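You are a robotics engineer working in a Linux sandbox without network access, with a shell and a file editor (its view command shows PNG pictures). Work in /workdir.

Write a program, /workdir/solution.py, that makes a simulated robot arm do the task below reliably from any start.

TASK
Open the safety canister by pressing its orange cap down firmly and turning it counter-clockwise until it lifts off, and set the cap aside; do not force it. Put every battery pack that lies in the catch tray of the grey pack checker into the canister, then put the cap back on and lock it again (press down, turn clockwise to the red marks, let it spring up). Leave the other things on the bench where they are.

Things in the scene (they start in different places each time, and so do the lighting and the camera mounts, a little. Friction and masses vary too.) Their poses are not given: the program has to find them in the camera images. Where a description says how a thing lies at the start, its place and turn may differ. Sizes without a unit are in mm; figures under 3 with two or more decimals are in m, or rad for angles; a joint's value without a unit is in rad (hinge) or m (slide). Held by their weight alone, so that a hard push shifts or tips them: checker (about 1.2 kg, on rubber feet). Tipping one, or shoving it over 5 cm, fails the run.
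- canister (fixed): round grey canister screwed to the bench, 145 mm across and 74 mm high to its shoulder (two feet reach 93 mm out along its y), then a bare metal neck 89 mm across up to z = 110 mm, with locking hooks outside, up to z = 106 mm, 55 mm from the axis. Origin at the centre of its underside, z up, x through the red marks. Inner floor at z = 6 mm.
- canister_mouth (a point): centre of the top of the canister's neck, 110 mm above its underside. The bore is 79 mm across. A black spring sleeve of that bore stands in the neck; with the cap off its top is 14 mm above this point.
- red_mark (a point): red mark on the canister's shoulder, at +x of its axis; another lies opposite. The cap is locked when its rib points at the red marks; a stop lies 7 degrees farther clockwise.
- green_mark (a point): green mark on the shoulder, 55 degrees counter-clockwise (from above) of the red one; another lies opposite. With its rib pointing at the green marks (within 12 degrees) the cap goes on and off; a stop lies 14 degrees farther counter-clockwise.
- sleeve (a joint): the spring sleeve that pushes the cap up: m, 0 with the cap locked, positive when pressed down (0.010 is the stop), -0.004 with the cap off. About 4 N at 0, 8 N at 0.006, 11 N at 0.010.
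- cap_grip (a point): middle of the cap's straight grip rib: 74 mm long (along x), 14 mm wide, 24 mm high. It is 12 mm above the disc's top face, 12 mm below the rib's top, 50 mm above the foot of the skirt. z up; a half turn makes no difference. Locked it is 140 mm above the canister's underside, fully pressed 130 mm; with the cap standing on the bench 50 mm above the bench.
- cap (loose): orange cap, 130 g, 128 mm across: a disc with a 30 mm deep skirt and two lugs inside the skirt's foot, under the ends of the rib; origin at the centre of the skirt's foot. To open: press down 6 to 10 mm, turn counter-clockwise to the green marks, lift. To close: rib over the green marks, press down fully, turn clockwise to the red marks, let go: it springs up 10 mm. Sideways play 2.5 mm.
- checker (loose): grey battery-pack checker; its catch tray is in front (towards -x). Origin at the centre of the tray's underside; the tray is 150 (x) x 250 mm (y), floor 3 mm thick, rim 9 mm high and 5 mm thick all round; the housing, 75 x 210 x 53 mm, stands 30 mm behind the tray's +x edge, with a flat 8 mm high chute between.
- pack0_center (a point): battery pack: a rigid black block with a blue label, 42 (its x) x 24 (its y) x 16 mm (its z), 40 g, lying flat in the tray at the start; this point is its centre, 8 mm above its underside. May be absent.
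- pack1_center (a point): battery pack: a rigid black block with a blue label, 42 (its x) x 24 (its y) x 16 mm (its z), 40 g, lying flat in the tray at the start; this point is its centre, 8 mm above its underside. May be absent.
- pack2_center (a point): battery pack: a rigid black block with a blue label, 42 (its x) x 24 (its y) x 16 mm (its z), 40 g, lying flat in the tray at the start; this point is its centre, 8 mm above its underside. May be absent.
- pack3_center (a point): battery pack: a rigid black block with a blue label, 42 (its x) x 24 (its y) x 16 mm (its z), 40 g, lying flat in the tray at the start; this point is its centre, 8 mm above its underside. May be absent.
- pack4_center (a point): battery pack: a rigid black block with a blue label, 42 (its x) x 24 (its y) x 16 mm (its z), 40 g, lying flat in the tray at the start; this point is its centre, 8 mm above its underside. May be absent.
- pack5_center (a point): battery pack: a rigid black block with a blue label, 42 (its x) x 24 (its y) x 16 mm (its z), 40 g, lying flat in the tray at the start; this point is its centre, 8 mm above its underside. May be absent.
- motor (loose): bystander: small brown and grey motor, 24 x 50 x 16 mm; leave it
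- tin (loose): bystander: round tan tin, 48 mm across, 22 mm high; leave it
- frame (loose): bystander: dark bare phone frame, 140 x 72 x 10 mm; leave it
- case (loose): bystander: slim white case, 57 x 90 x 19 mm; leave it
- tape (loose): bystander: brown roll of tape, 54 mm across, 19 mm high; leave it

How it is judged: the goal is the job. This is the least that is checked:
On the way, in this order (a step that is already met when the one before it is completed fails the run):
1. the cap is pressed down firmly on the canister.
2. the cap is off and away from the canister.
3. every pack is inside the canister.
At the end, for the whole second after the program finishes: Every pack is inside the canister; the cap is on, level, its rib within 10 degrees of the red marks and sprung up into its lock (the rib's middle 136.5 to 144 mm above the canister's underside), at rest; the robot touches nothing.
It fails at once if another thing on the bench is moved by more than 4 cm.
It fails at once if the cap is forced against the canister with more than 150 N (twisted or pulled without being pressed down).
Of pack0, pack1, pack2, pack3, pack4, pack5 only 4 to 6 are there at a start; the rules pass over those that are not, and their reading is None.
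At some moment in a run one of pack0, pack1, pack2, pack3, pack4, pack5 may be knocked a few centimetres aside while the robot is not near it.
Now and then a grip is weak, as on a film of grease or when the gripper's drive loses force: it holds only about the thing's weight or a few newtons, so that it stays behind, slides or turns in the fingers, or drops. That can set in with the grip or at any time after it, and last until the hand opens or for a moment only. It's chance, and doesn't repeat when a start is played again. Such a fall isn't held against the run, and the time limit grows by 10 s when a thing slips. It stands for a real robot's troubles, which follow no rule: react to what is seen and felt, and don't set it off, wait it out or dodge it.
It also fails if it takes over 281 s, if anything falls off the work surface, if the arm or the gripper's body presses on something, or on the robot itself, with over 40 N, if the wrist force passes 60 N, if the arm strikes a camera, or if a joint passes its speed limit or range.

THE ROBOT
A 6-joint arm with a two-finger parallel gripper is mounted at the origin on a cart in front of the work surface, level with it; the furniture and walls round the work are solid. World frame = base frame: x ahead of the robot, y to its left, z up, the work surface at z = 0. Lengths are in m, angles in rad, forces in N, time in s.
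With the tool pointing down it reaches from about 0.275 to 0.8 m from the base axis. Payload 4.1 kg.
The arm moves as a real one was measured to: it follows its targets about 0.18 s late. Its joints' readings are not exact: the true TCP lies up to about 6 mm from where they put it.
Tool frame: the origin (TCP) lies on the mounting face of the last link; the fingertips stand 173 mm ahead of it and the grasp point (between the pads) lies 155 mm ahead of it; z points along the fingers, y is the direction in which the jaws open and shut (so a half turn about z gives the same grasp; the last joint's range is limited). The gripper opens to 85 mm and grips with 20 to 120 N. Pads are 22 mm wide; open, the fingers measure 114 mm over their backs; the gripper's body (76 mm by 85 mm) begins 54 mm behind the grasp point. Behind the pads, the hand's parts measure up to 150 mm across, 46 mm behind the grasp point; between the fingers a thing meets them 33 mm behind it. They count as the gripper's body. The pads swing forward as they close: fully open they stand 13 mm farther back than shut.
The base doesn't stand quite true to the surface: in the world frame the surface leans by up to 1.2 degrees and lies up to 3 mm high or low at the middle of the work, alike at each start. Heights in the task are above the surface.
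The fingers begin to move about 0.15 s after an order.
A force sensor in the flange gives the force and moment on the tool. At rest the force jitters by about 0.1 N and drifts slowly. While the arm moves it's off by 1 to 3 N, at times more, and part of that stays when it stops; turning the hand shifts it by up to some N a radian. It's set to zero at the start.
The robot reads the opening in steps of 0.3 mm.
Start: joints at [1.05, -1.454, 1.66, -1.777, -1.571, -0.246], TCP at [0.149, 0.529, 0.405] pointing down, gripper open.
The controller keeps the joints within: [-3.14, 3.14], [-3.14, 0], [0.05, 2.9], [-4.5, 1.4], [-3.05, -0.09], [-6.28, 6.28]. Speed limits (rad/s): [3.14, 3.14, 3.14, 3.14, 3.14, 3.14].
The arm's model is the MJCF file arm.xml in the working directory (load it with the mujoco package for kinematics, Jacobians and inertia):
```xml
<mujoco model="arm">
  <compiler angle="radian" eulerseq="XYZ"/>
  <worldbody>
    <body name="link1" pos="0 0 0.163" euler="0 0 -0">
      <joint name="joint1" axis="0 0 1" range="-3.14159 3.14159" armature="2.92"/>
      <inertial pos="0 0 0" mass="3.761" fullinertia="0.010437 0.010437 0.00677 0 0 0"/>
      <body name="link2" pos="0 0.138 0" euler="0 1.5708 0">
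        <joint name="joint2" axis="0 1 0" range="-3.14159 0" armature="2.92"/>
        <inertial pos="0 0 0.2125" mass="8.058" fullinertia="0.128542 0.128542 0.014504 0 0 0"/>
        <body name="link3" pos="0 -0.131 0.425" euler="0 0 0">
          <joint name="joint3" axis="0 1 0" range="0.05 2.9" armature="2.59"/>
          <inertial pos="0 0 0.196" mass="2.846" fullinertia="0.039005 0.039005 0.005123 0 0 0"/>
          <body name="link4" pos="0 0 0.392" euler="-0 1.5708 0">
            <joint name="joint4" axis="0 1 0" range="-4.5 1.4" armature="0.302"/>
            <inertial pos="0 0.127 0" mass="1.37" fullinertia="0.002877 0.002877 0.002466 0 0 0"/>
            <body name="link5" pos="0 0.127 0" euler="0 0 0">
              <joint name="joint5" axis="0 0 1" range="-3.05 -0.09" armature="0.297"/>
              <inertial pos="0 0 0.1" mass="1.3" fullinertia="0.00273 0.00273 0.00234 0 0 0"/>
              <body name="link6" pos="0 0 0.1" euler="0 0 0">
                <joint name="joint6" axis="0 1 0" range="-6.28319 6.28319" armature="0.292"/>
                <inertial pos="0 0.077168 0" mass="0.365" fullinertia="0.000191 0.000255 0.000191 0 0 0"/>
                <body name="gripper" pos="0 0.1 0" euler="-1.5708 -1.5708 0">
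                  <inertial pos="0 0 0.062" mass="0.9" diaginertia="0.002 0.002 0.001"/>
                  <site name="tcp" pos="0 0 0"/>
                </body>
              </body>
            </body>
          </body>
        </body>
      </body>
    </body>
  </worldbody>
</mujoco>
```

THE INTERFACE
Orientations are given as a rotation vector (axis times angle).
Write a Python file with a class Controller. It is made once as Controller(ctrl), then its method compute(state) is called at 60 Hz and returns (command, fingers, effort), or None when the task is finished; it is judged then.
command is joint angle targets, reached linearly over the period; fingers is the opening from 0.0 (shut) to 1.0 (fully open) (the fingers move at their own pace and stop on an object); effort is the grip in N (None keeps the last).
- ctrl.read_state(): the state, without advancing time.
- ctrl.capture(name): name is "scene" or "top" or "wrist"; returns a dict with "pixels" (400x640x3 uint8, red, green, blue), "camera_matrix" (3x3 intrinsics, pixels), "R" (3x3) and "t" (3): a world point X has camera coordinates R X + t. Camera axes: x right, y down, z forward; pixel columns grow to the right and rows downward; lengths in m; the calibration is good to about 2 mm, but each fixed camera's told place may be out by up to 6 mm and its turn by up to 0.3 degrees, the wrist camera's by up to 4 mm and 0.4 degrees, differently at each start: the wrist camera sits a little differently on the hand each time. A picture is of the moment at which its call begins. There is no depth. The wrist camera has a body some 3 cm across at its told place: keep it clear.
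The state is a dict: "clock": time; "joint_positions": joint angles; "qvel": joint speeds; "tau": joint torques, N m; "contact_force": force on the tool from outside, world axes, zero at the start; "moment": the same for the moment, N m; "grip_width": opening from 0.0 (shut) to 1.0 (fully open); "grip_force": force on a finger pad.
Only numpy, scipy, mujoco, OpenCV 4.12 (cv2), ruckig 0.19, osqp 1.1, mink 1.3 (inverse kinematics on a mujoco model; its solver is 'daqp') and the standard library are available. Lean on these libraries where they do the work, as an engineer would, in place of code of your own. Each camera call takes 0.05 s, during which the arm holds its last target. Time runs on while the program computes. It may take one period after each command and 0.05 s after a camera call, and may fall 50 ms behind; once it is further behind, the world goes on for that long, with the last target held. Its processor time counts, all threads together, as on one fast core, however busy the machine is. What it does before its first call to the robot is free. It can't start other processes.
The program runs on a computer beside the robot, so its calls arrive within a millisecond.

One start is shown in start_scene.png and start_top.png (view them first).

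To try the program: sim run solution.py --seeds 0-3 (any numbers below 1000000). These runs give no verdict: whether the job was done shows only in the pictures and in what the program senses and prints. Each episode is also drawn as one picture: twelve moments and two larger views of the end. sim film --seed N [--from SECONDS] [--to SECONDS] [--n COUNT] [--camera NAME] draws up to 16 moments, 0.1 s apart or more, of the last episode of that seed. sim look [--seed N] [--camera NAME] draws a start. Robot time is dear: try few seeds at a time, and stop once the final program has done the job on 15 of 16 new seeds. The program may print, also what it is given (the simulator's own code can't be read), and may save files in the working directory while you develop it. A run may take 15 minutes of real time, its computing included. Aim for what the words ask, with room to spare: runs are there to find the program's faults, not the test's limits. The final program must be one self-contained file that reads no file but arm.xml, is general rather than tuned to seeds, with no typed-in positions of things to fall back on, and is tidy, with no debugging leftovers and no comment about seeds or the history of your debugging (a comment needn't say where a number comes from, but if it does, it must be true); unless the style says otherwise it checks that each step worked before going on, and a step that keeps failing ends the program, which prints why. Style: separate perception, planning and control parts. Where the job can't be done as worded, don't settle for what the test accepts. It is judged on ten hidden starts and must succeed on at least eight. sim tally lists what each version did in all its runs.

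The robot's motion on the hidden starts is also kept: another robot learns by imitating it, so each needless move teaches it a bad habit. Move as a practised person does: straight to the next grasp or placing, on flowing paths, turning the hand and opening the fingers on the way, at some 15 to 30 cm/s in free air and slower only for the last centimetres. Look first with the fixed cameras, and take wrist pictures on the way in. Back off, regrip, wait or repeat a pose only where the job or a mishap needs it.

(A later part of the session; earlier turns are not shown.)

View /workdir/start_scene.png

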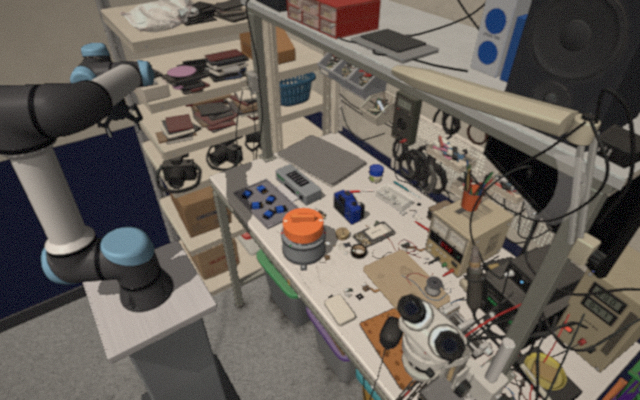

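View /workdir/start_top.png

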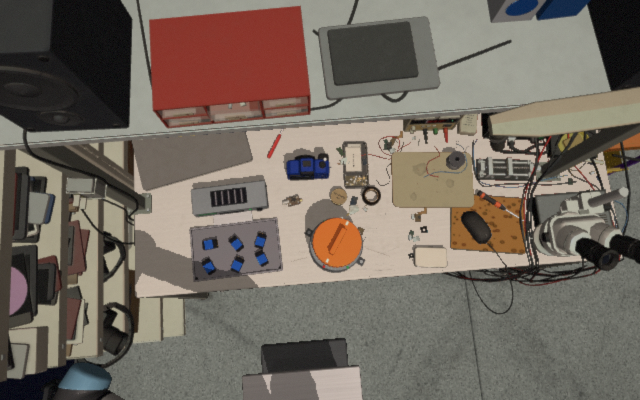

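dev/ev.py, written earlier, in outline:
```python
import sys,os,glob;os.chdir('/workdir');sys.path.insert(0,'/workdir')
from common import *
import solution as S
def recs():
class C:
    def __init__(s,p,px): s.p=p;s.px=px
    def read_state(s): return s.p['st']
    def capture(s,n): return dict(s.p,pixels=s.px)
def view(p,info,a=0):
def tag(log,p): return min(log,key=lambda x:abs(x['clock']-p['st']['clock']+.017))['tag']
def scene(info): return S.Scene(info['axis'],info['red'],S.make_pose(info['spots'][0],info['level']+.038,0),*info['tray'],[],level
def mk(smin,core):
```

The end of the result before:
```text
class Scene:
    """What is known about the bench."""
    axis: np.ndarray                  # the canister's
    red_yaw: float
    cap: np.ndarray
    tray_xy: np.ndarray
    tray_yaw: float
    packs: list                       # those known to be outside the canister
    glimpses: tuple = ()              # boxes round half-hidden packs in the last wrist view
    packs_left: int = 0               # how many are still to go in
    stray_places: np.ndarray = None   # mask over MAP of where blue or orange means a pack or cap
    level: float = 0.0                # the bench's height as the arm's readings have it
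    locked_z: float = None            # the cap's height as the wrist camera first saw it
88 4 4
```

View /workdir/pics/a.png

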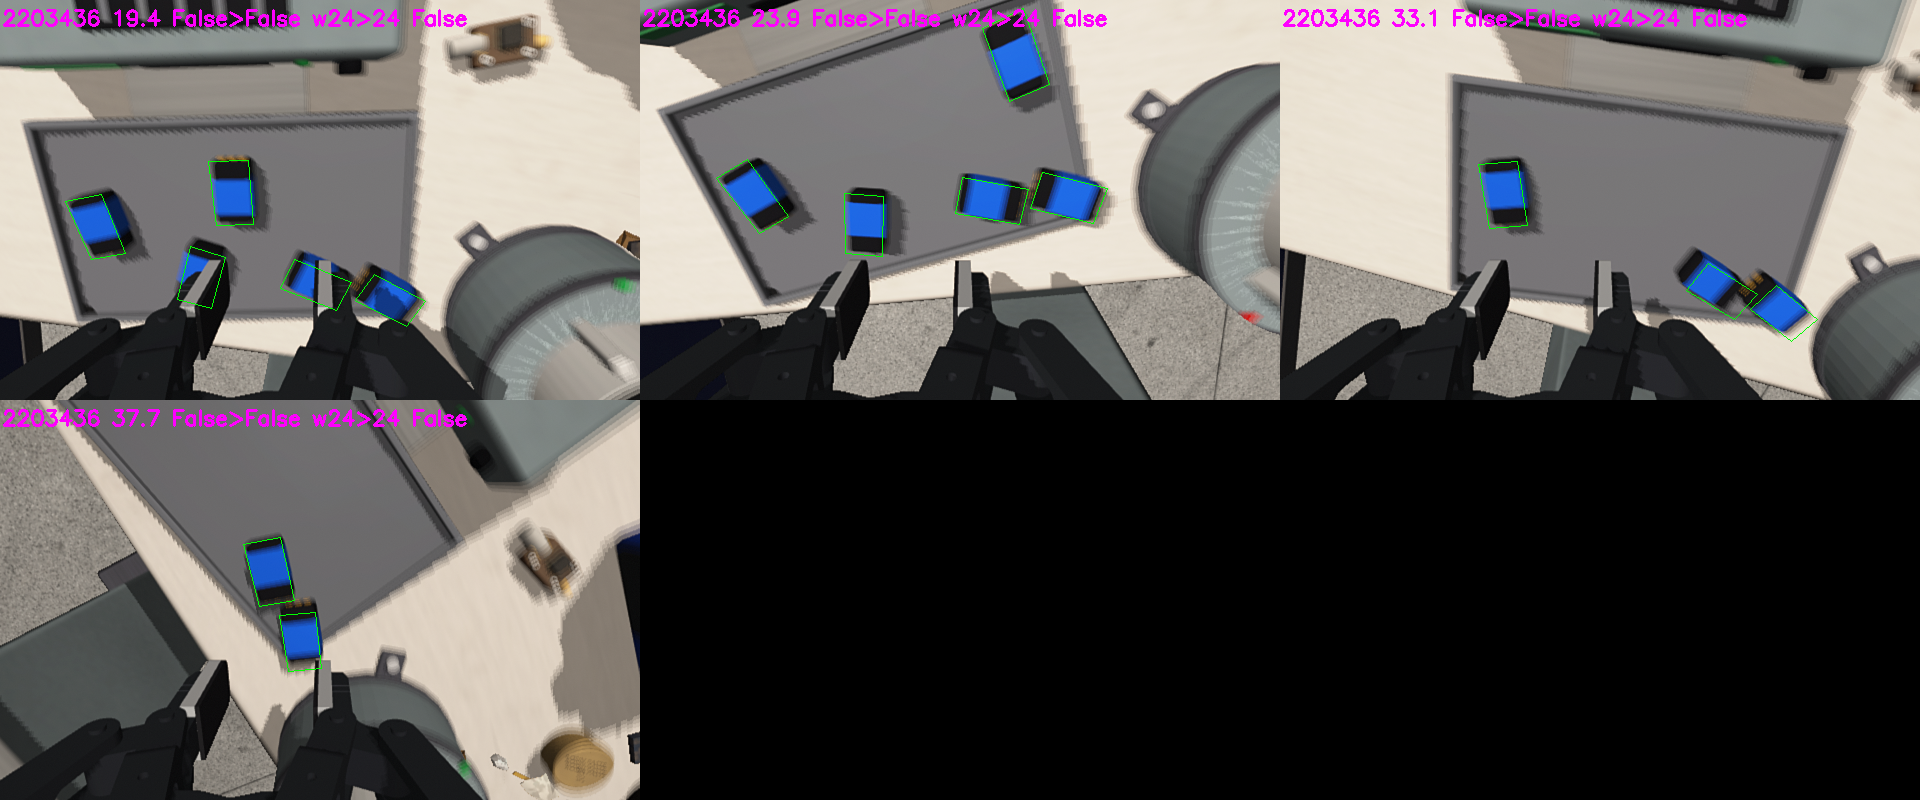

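```bash
cd /workdir && cat > dev/inj_blind.py <<'EOF'

_tw=track_from_wrist;_n=[0]
def track_from_wrist(scene,wrist):
    r=_tw(scene,wrist)
    if scene.packs_left==2 and _n[0]<2: _n[0]+=1;print('   INJECT blind');return []
    return r
EOF
python dev/mk.py dev/inj_pack.py dev/inj_blind.py && sim run dev/rec.py --seeds 19
```

```text
seed 19: ran (60.44 s, 0.21 s of it while the program computed)
  peaks (forces smoothed over 0.04 s; joint_speed as a share of its limit): {'wrist_N': 20.41, 'joint_speed': 0.67}
  printed:
       0.0 s  4 packs lie in the tray
       feel True from 121.9 moved 2.4
       feel True from 42.4 moved 3.2
       9.7 s  the cap is off and set aside
       INJECT pack 14.6 d 197 z 115
      15.0 s  could not stow a pack: dropped
       grasp d=136 [0.042 0.024 0.016] 0 True w 42 sh -4 [94.  0.] score 4.8
       feel False from 27.7 moved 24.0
       INJECT pack 22.8 d 94 z 148
      23.4 s  could not stow a pack: dropped
      24.2 s  the pack fell into the canister
       INJECT pack 28.6 d 193 z 121
      29.1 s  could not stow a pack: dropped
       grasp d=140 [0.042 0.024 0.016] 0 True w 42 sh -4 [93.  0.] score 5.3
       feel False from 27.7 moved 24.0
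       INJECT blind
       INJECT blind
      40.1 s  could not stow a pack: the pack is not where it was
      50.6 s  every pack is in the canister
       feel True from 121.9 moved 2.3
      59.1 s  the cap is locked
    rec 2223847
    level -0.3 shift [ -0.3 -10.9] cap dz 0.7 dyaw 0.0 dxy 1.1
seed 19 drawn, picture: /workdir/pics/film_71_19.png
1 run
```

```bash
cd /workdir && md5sum solution.py && sim run solution.py --seeds 100-103
```

```text
01fa06768a8d57c4e1843f3c15027b07  solution.py
seed 100: ran (51.67 s, 0.23 s of it while the program computed)
  peaks (forces smoothed over 0.04 s; joint_speed as a share of its limit): {'wrist_N': 19.56, 'joint_speed': 0.45}
  printed:
       0.0 s  6 packs lie in the tray
       9.6 s  the cap is off and set aside
      27.3 s  could not stow a pack: dropped
      42.2 s  every pack is in the canister
      50.3 s  the cap is locked
seed 101: ran (41.36 s, 0.21 s of it while the program computed)
  peaks (forces smoothed over 0.04 s; joint_speed as a share of its limit): {'wrist_N': 18.74, 'joint_speed': 0.47}
  printed:
       0.0 s  4 packs lie in the tray
       9.7 s  the cap is off and set aside
      31.9 s  every pack is in the canister
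      40.0 s  the cap is locked
seed 102: ran (42.21 s, 0.16 s of it while the program computed)
  peaks (forces smoothed over 0.04 s; joint_speed as a share of its limit): {'wrist_N': 22.26, 'joint_speed': 0.52}
  printed:
       0.0 s  4 packs lie in the tray
       9.9 s  the cap is off and set aside
      32.6 s  every pack is in the canister
      40.9 s  the cap is locked
seed 103: ran (42.48 s, 0.23 s of it while the program computed)
  peaks (forces smoothed over 0.04 s; joint_speed as a share of its limit): {'wrist_N': 21.72, 'joint_speed': 0.63}
  printed:
       0.0 s  4 packs lie in the tray
       9.9 s  the cap is off and set aside
      32.4 s  every pack is in the canister
      41.1 s  the cap is locked
seed 100 drawn, picture: /workdir/pics/film_75_100.png
seed 101 drawn, picture: /workdir/pics/film_75_101.png
seed 102 drawn, picture: /workdir/pics/film_75_102.png
seed 103 drawn, picture: /workdir/pics/film_75_103.png
4 run
```

```bash
cd /workdir && cat > dev/ends.py <<'EOF'
import sys,glob,cv2,numpy as np,os
ims=[]
for s in sys.argv[1:]:
    f=max(glob.glob(f'/workdir/pics/film_*_{s}.png'),key=os.path.getmtime);im=cv2.imread(f)[-450:].copy();cv2.putText(im,s,(10,60),0,1.3,(255,0,255),3);ims.append(cv2.resize(im,None,fx=.8,fy=.8,interpolation=cv2.INTER_AREA))
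while len(ims)%2: ims.append(ims[0]*0)
cv2.imwrite('/workdir/pics/ends.png',np.vstack([np.hstack(ims[i:i+2]) for i in range(0,len(ims),2)]))
EOF
python dev/ends.py 100 101 102 103; sim film --seed 100 --from 24 --to 44 --n 12 --camera top
```

View /workdir/pics/ends.png

```text
picture: /workdir/pics/part_7_100.png
```

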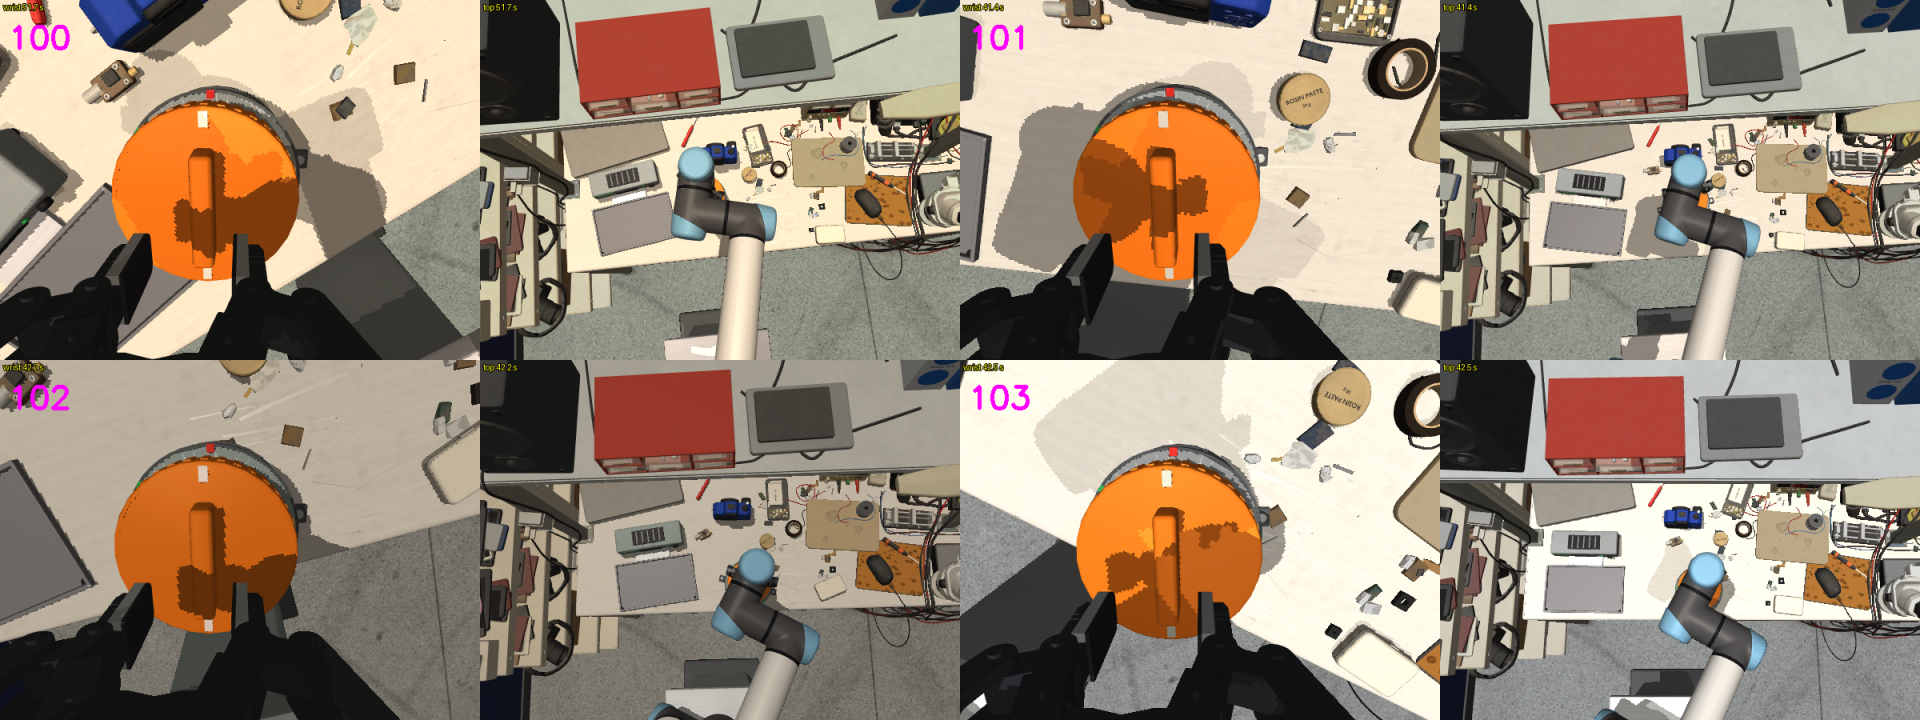

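View /workdir/pics/part_7_100.png

```bash
cd /workdir && sim run solution.py --seeds 104-107 && python dev/ends.py 104 105 106 107
```

View /workdir/pics/ends.png

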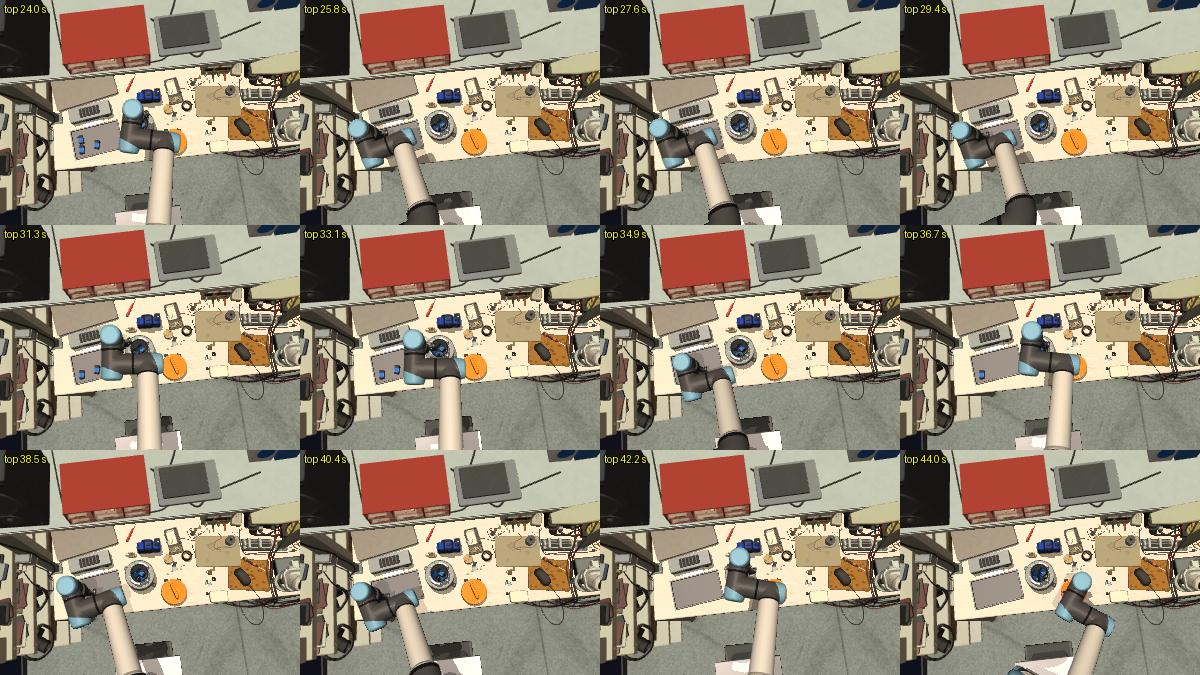

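```text
seed 104: ran (40.48 s, 0.18 s of it while the program computed)
  peaks (forces smoothed over 0.04 s; joint_speed as a share of its limit): {'wrist_N': 18.68, 'joint_speed': 0.64}
  printed:
       0.0 s  4 packs lie in the tray
       9.7 s  the cap is off and set aside
      30.5 s  every pack is in the canister
      39.1 s  the cap is locked
seed 105: ran (50.18 s, 0.3 s of it while the program computed)
  peaks (forces smoothed over 0.04 s; joint_speed as a share of its limit): {'wrist_N': 19.29, 'joint_speed': 0.55}
  printed:
       0.0 s  6 packs lie in the tray
       9.7 s  the cap is off and set aside
      40.7 s  every pack is in the canister
      48.8 s  the cap is locked
seed 106: ran (49.84 s, 0.19 s of it while the program computed)
  peaks (forces smoothed over 0.04 s; joint_speed as a share of its limit): {'wrist_N': 19.72, 'joint_speed': 0.4}
  printed:
       0.0 s  6 packs lie in the tray
       9.6 s  the cap is off and set aside
      40.4 s  every pack is in the canister
      48.5 s  the cap is locked
seed 107: ran (40.08 s, 0.22 s of it while the program computed)
  peaks (forces smoothed over 0.04 s; joint_speed as a share of its limit): {'wrist_N': 19.91, 'joint_speed': 0.65}
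  printed:
       0.0 s  4 packs lie in the tray
       9.6 s  the cap is off and set aside
      30.6 s  every pack is in the canister
      38.7 s  the cap is locked
seed 104 drawn, picture: /workdir/pics/film_79_104.png
seed 105 drawn, picture: /workdir/pics/film_79_105.png
seed 106 drawn, picture: /workdir/pics/film_79_106.png
seed 107 drawn, picture: /workdir/pics/film_79_107.png
4 run
```

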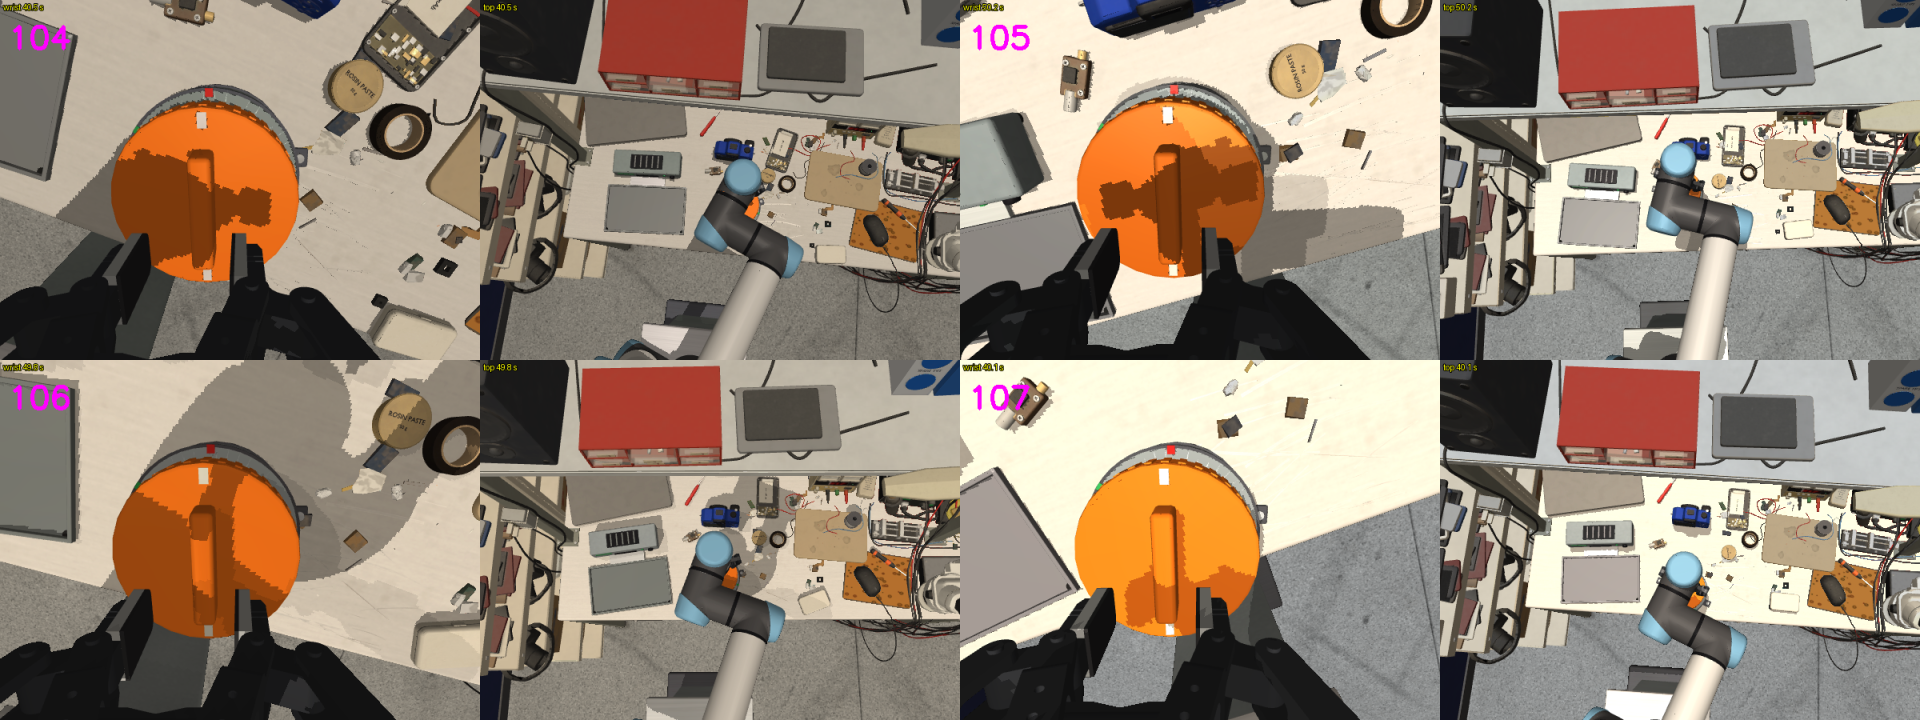

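```bash
cd /workdir && sim run solution.py --seeds 108-111 && python dev/ends.py 108 109 110 111
```

View /workdir/pics/ends.png

```text
seed 108: ran (57.53 s, 0.18 s of it while the program computed)
  peaks (forces smoothed over 0.04 s; joint_speed as a share of its limit): {'wrist_N': 18.32, 'joint_speed': 0.52}
  printed:
       0.0 s  6 packs lie in the tray
      11.1 s  the cap is off and set aside
      19.1 s  could not stow a pack: dropped
      45.7 s  every pack is in the canister
      56.2 s  the cap is locked
seed 109: ran (44.83 s, 0.11 s of it while the program computed)
  peaks (forces smoothed over 0.04 s; joint_speed as a share of its limit): {'wrist_N': 20.2, 'joint_speed': 0.51}
  printed:
       0.0 s  5 packs lie in the tray
       9.7 s  the cap is off and set aside
      35.4 s  every pack is in the canister
      43.5 s  the cap is locked
seed 110: ran (45.82 s, 0.18 s of it while the program computed)
  peaks (forces smoothed over 0.04 s; joint_speed as a share of its limit): {'wrist_N': 20.98, 'joint_speed': 0.5}
  printed:
       0.0 s  5 packs lie in the tray
      10.2 s  the cap is off and set aside
      36.0 s  every pack is in the canister
      44.5 s  the cap is locked
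seed 111: ran (41.61 s, 0.14 s of it while the program computed)
  peaks (forces smoothed over 0.04 s; joint_speed as a share of its limit): {'wrist_N': 20.48, 'joint_speed': 0.63}
  printed:
       0.0 s  4 packs lie in the tray
       9.9 s  the cap is off and set aside
      31.7 s  every pack is in the canister
      40.3 s  the cap is locked
seed 108 drawn, picture: /workdir/pics/film_83_108.png
seed 109 drawn, picture: /workdir/pics/film_83_109.png
seed 110 drawn, picture: /workdir/pics/film_83_110.png
seed 111 drawn, picture: /workdir/pics/film_83_111.png
4 run
```

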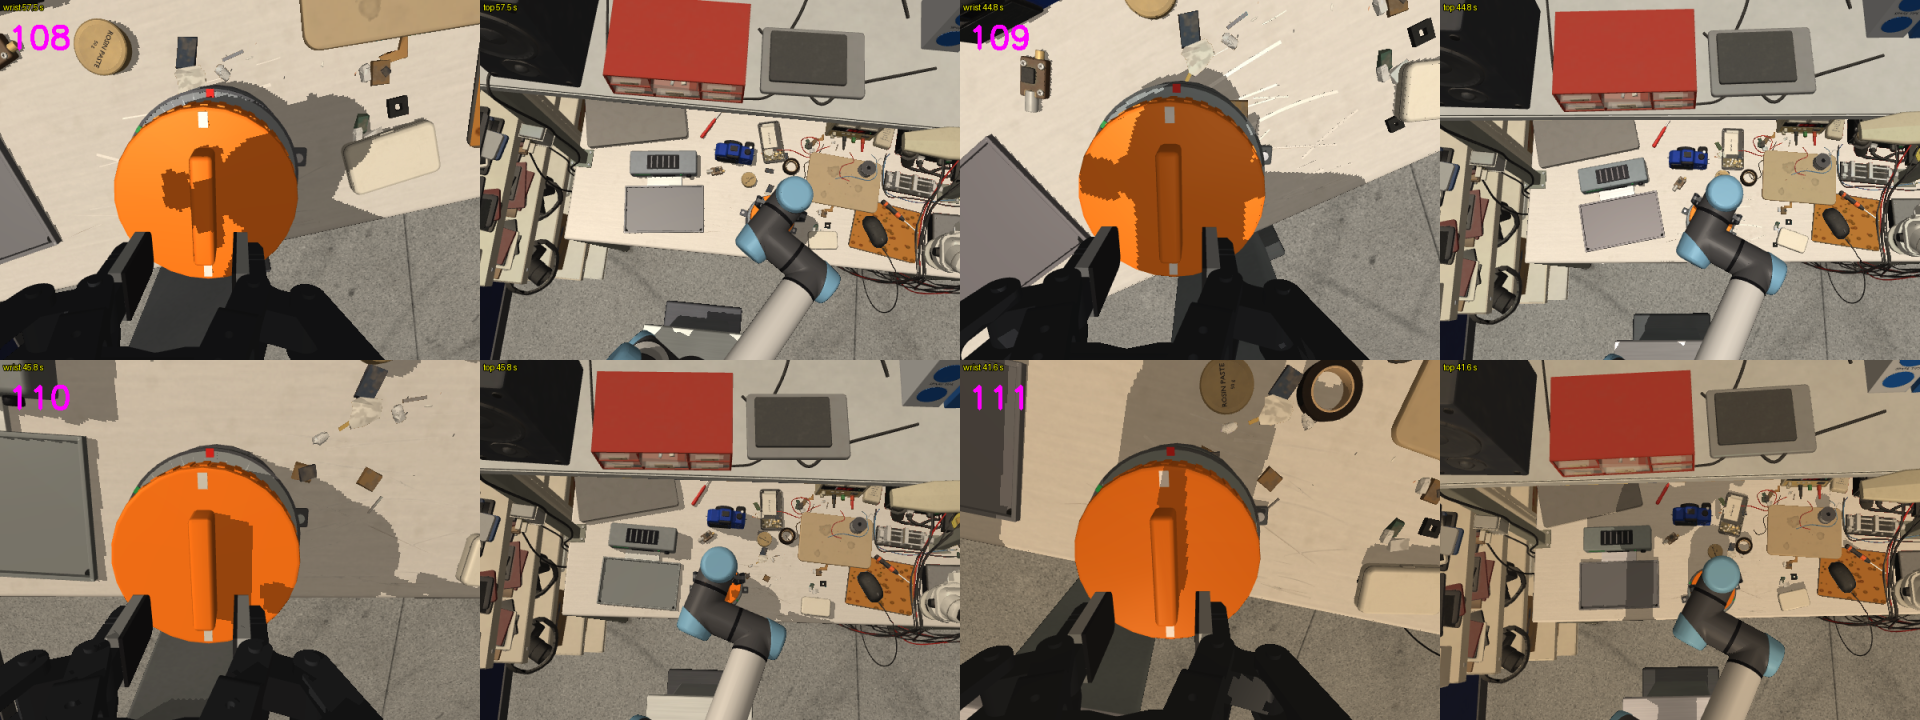

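View /workdir/pics/film_83_108.png

```bash
cd /workdir && sim run solution.py --seeds 112-115 && python dev/ends.py 112 113 114 115
```

View /workdir/pics/ends.png

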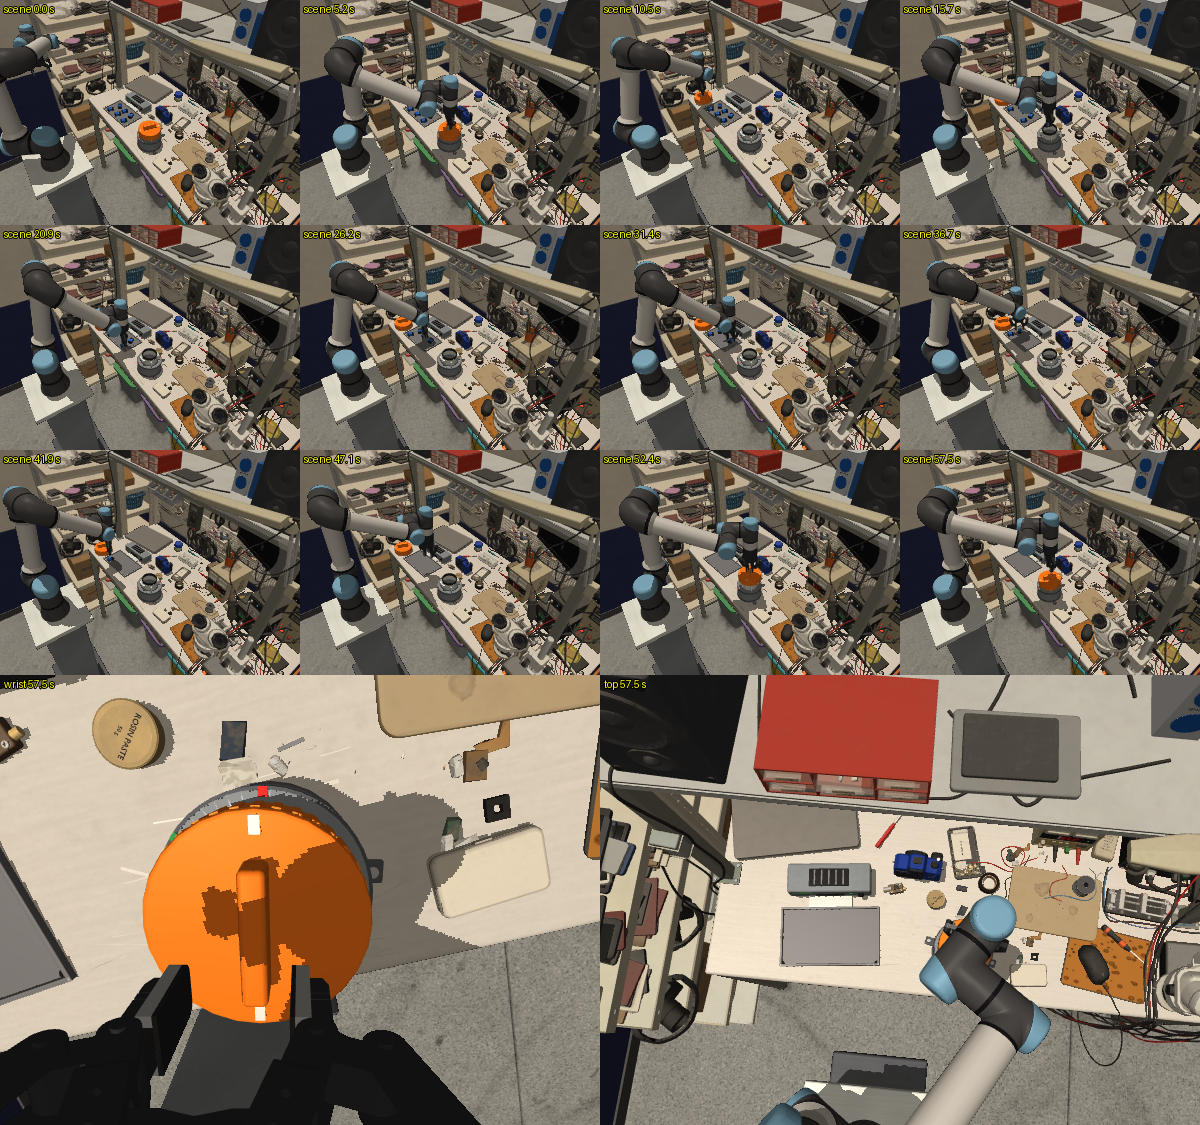

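```text
seed 112: ran (53.12 s, 0.12 s of it while the program computed)
  peaks (forces smoothed over 0.04 s; joint_speed as a share of its limit): {'wrist_N': 22.95, 'joint_speed': 0.35}
  printed:
       0.0 s  6 packs lie in the tray
       9.5 s  the cap is off and set aside
      40.5 s  every pack is in the canister
      43.8 s  could not lock the canister: the grip on the rib is weak
      51.8 s  the cap is locked
seed 113: ran (44.52 s, 0.13 s of it while the program computed)
  peaks (forces smoothed over 0.04 s; joint_speed as a share of its limit): {'wrist_N': 19.94, 'joint_speed': 0.42}
  printed:
       0.0 s  4 packs lie in the tray
       9.7 s  the cap is off and set aside
      31.5 s  every pack is in the canister
      35.1 s  could not lock the canister: the grip on the rib is weak
      43.2 s  the cap is locked
seed 114: ran (52.93 s, 0.18 s of it while the program computed)
  peaks (forces smoothed over 0.04 s; joint_speed as a share of its limit): {'wrist_N': 21.74, 'joint_speed': 0.63}
  printed:
       0.0 s  6 packs lie in the tray
       9.7 s  the cap is off and set aside
      40.2 s  every pack is in the canister
      43.6 s  could not lock the canister: the grip on the rib is weak
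      51.6 s  the cap is locked
seed 115: ran (46.84 s, 0.26 s of it while the program computed)
  peaks (forces smoothed over 0.04 s; joint_speed as a share of its limit): {'wrist_N': 18.98, 'joint_speed': 0.59}
  printed:
       0.0 s  5 packs lie in the tray
       9.9 s  the cap is off and set aside
      37.5 s  every pack is in the canister
      45.5 s  the cap is locked
seed 112 drawn, picture: /workdir/pics/film_87_112.png
seed 113 drawn, picture: /workdir/pics/film_87_113.png
seed 114 drawn, picture: /workdir/pics/film_87_114.png
seed 115 drawn, picture: /workdir/pics/film_87_115.png
4 run
```

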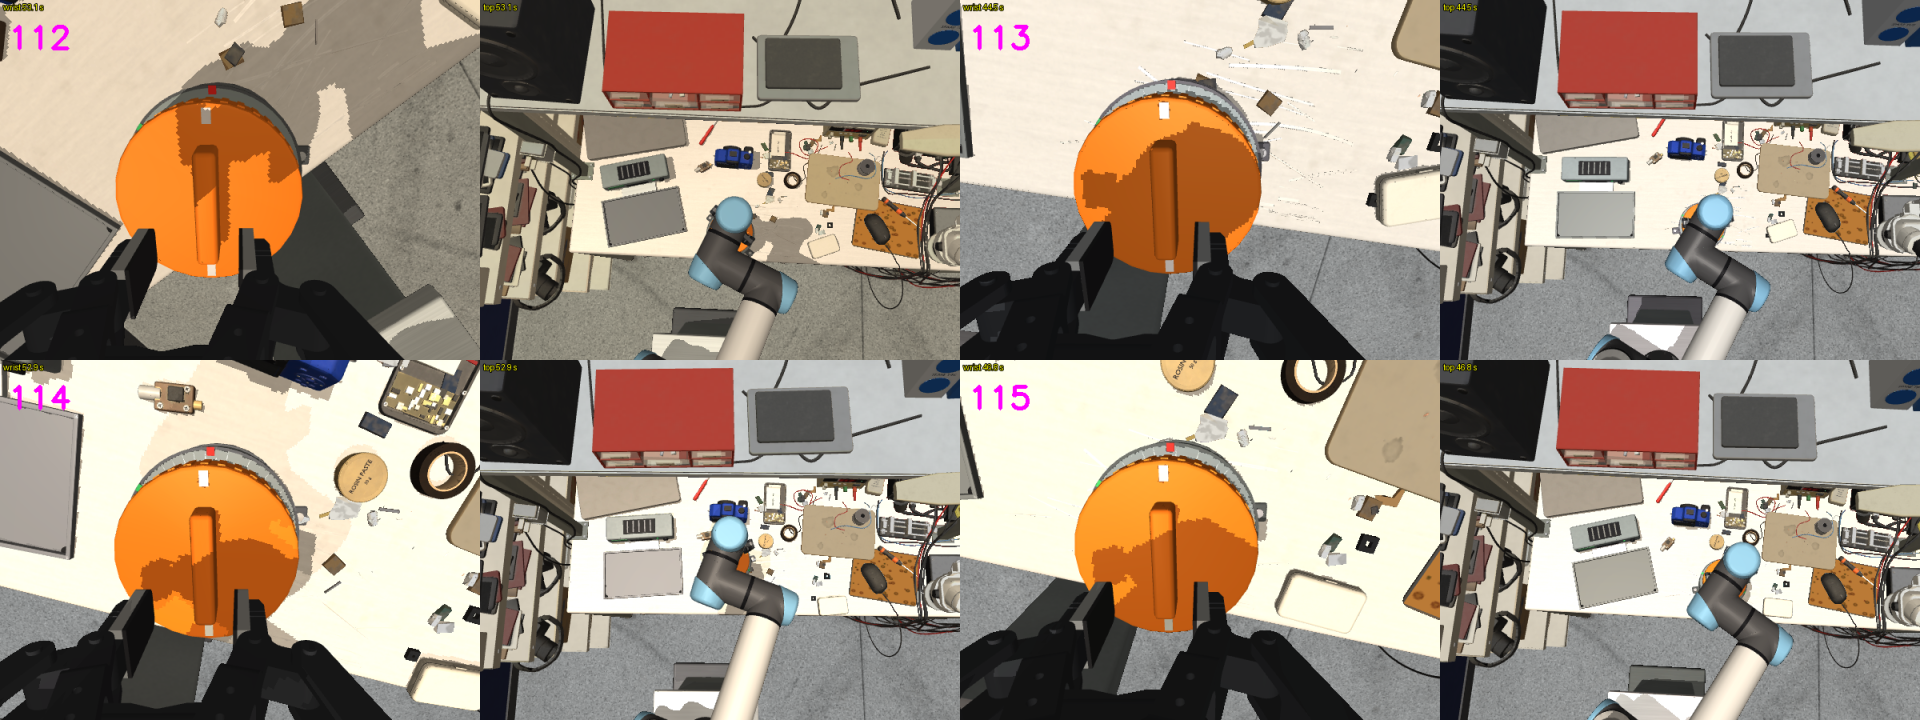

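```bash
cd /workdir/dev && cat > gf.py <<'EOF'
from ev import *
for k,log,pics,info in recs():
    g=[x['grip_force'] for x in log if 'carry_cap' in x['tag'] and x['grip_width']*85>10 and x['grip_width']*85<18]
    if g: print(k,round(min(g),1),round(float(np.median(g)),1),end=' | ')
EOF
python gf.py; cd /workdir; echo; md5sum solution.py; grep -niE "seed|debug|todo|inject" solution.py; grep -nE "open\(['\"]|from_xml|^import|^from" solution.py; sim tally | tail -30
```

```text
2223847 60.7 61.2 | 2211977 45.9 53.5 | 2211669 60.7 61.4 | 2210309 60.5 61.2 | 2210280 60.8 61.5 | 2207733 5.0 60.5 | 2207613 61.1 61.5 | 2207553 60.9 61.5 | 2207442 60.9 61.5 | 2203738 0.0 60.3 | 2203436 61.0 61.4 | 2202917 60.0 60.9 | 2199108 61.0 61.7 | 2198785 60.2 61.2 | 2198438 61.6 61.6 | 2195019 0.0 61.0 | 
01fa06768a8d57c4e1843f3c15027b07  solution.py
9:from collections import deque
10:from contextlib import contextmanager
11:from dataclasses import dataclass
12:from itertools import product
14:import cv2
15:import mink
16:import mujoco
17:import numpy as np
18:import ruckig
19:from scipy.optimize import least_squares
20:from scipy.spatial.transform import Rotation
146:        model = mujoco.MjModel.from_xml_path("arm.xml")
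versions 1-5: 40 runs
version 6, dev/rec.py: 4 runs, on seeds 2-5; peak wrist force 22 N, highest fall 90 mm
version 7, dev/rec.py: 4 runs, on seeds 6-9; peak wrist force 75 N, highest fall 96 mm
version 8, dev/rec.py: 4 runs, on seeds 6-9; peak wrist force 31 N, highest fall 130 mm
version 9, dev/rec.py: 4 runs, on seeds 7-10; peak wrist force 60 N, highest fall 128 mm
version 10, dev/rec.py: 4 runs, on seeds 9-12; peak wrist force 24 N, highest fall 87 mm
version 11, dev/rec.py: 4 runs, on seeds 11-14; peak wrist force 22 N, highest fall 99 mm
version 12, dev/rec.py: 2 runs, on seeds 15-16; peak wrist force 22 N, highest fall 86 mm
version 13, dev/rec.py: 2 runs, on seeds 17-18; peak wrist force 19 N, highest fall 99 mm
version 14, dev/rec.py: 1 runs, on seeds 19; peak wrist force 21 N, highest fall 79 mm
version 15, dev/rec.py: 1 runs, on seeds 19; peak wrist force 20 N, highest fall 77 mm
version 16, dev/rec.py: 1 runs, on seeds 19; peak wrist force 20 N, highest fall 108 mm
version 17, solution.py as it stands: 16 runs, on seeds 100-115; peak wrist force 23 N, highest fall 99 mm
```

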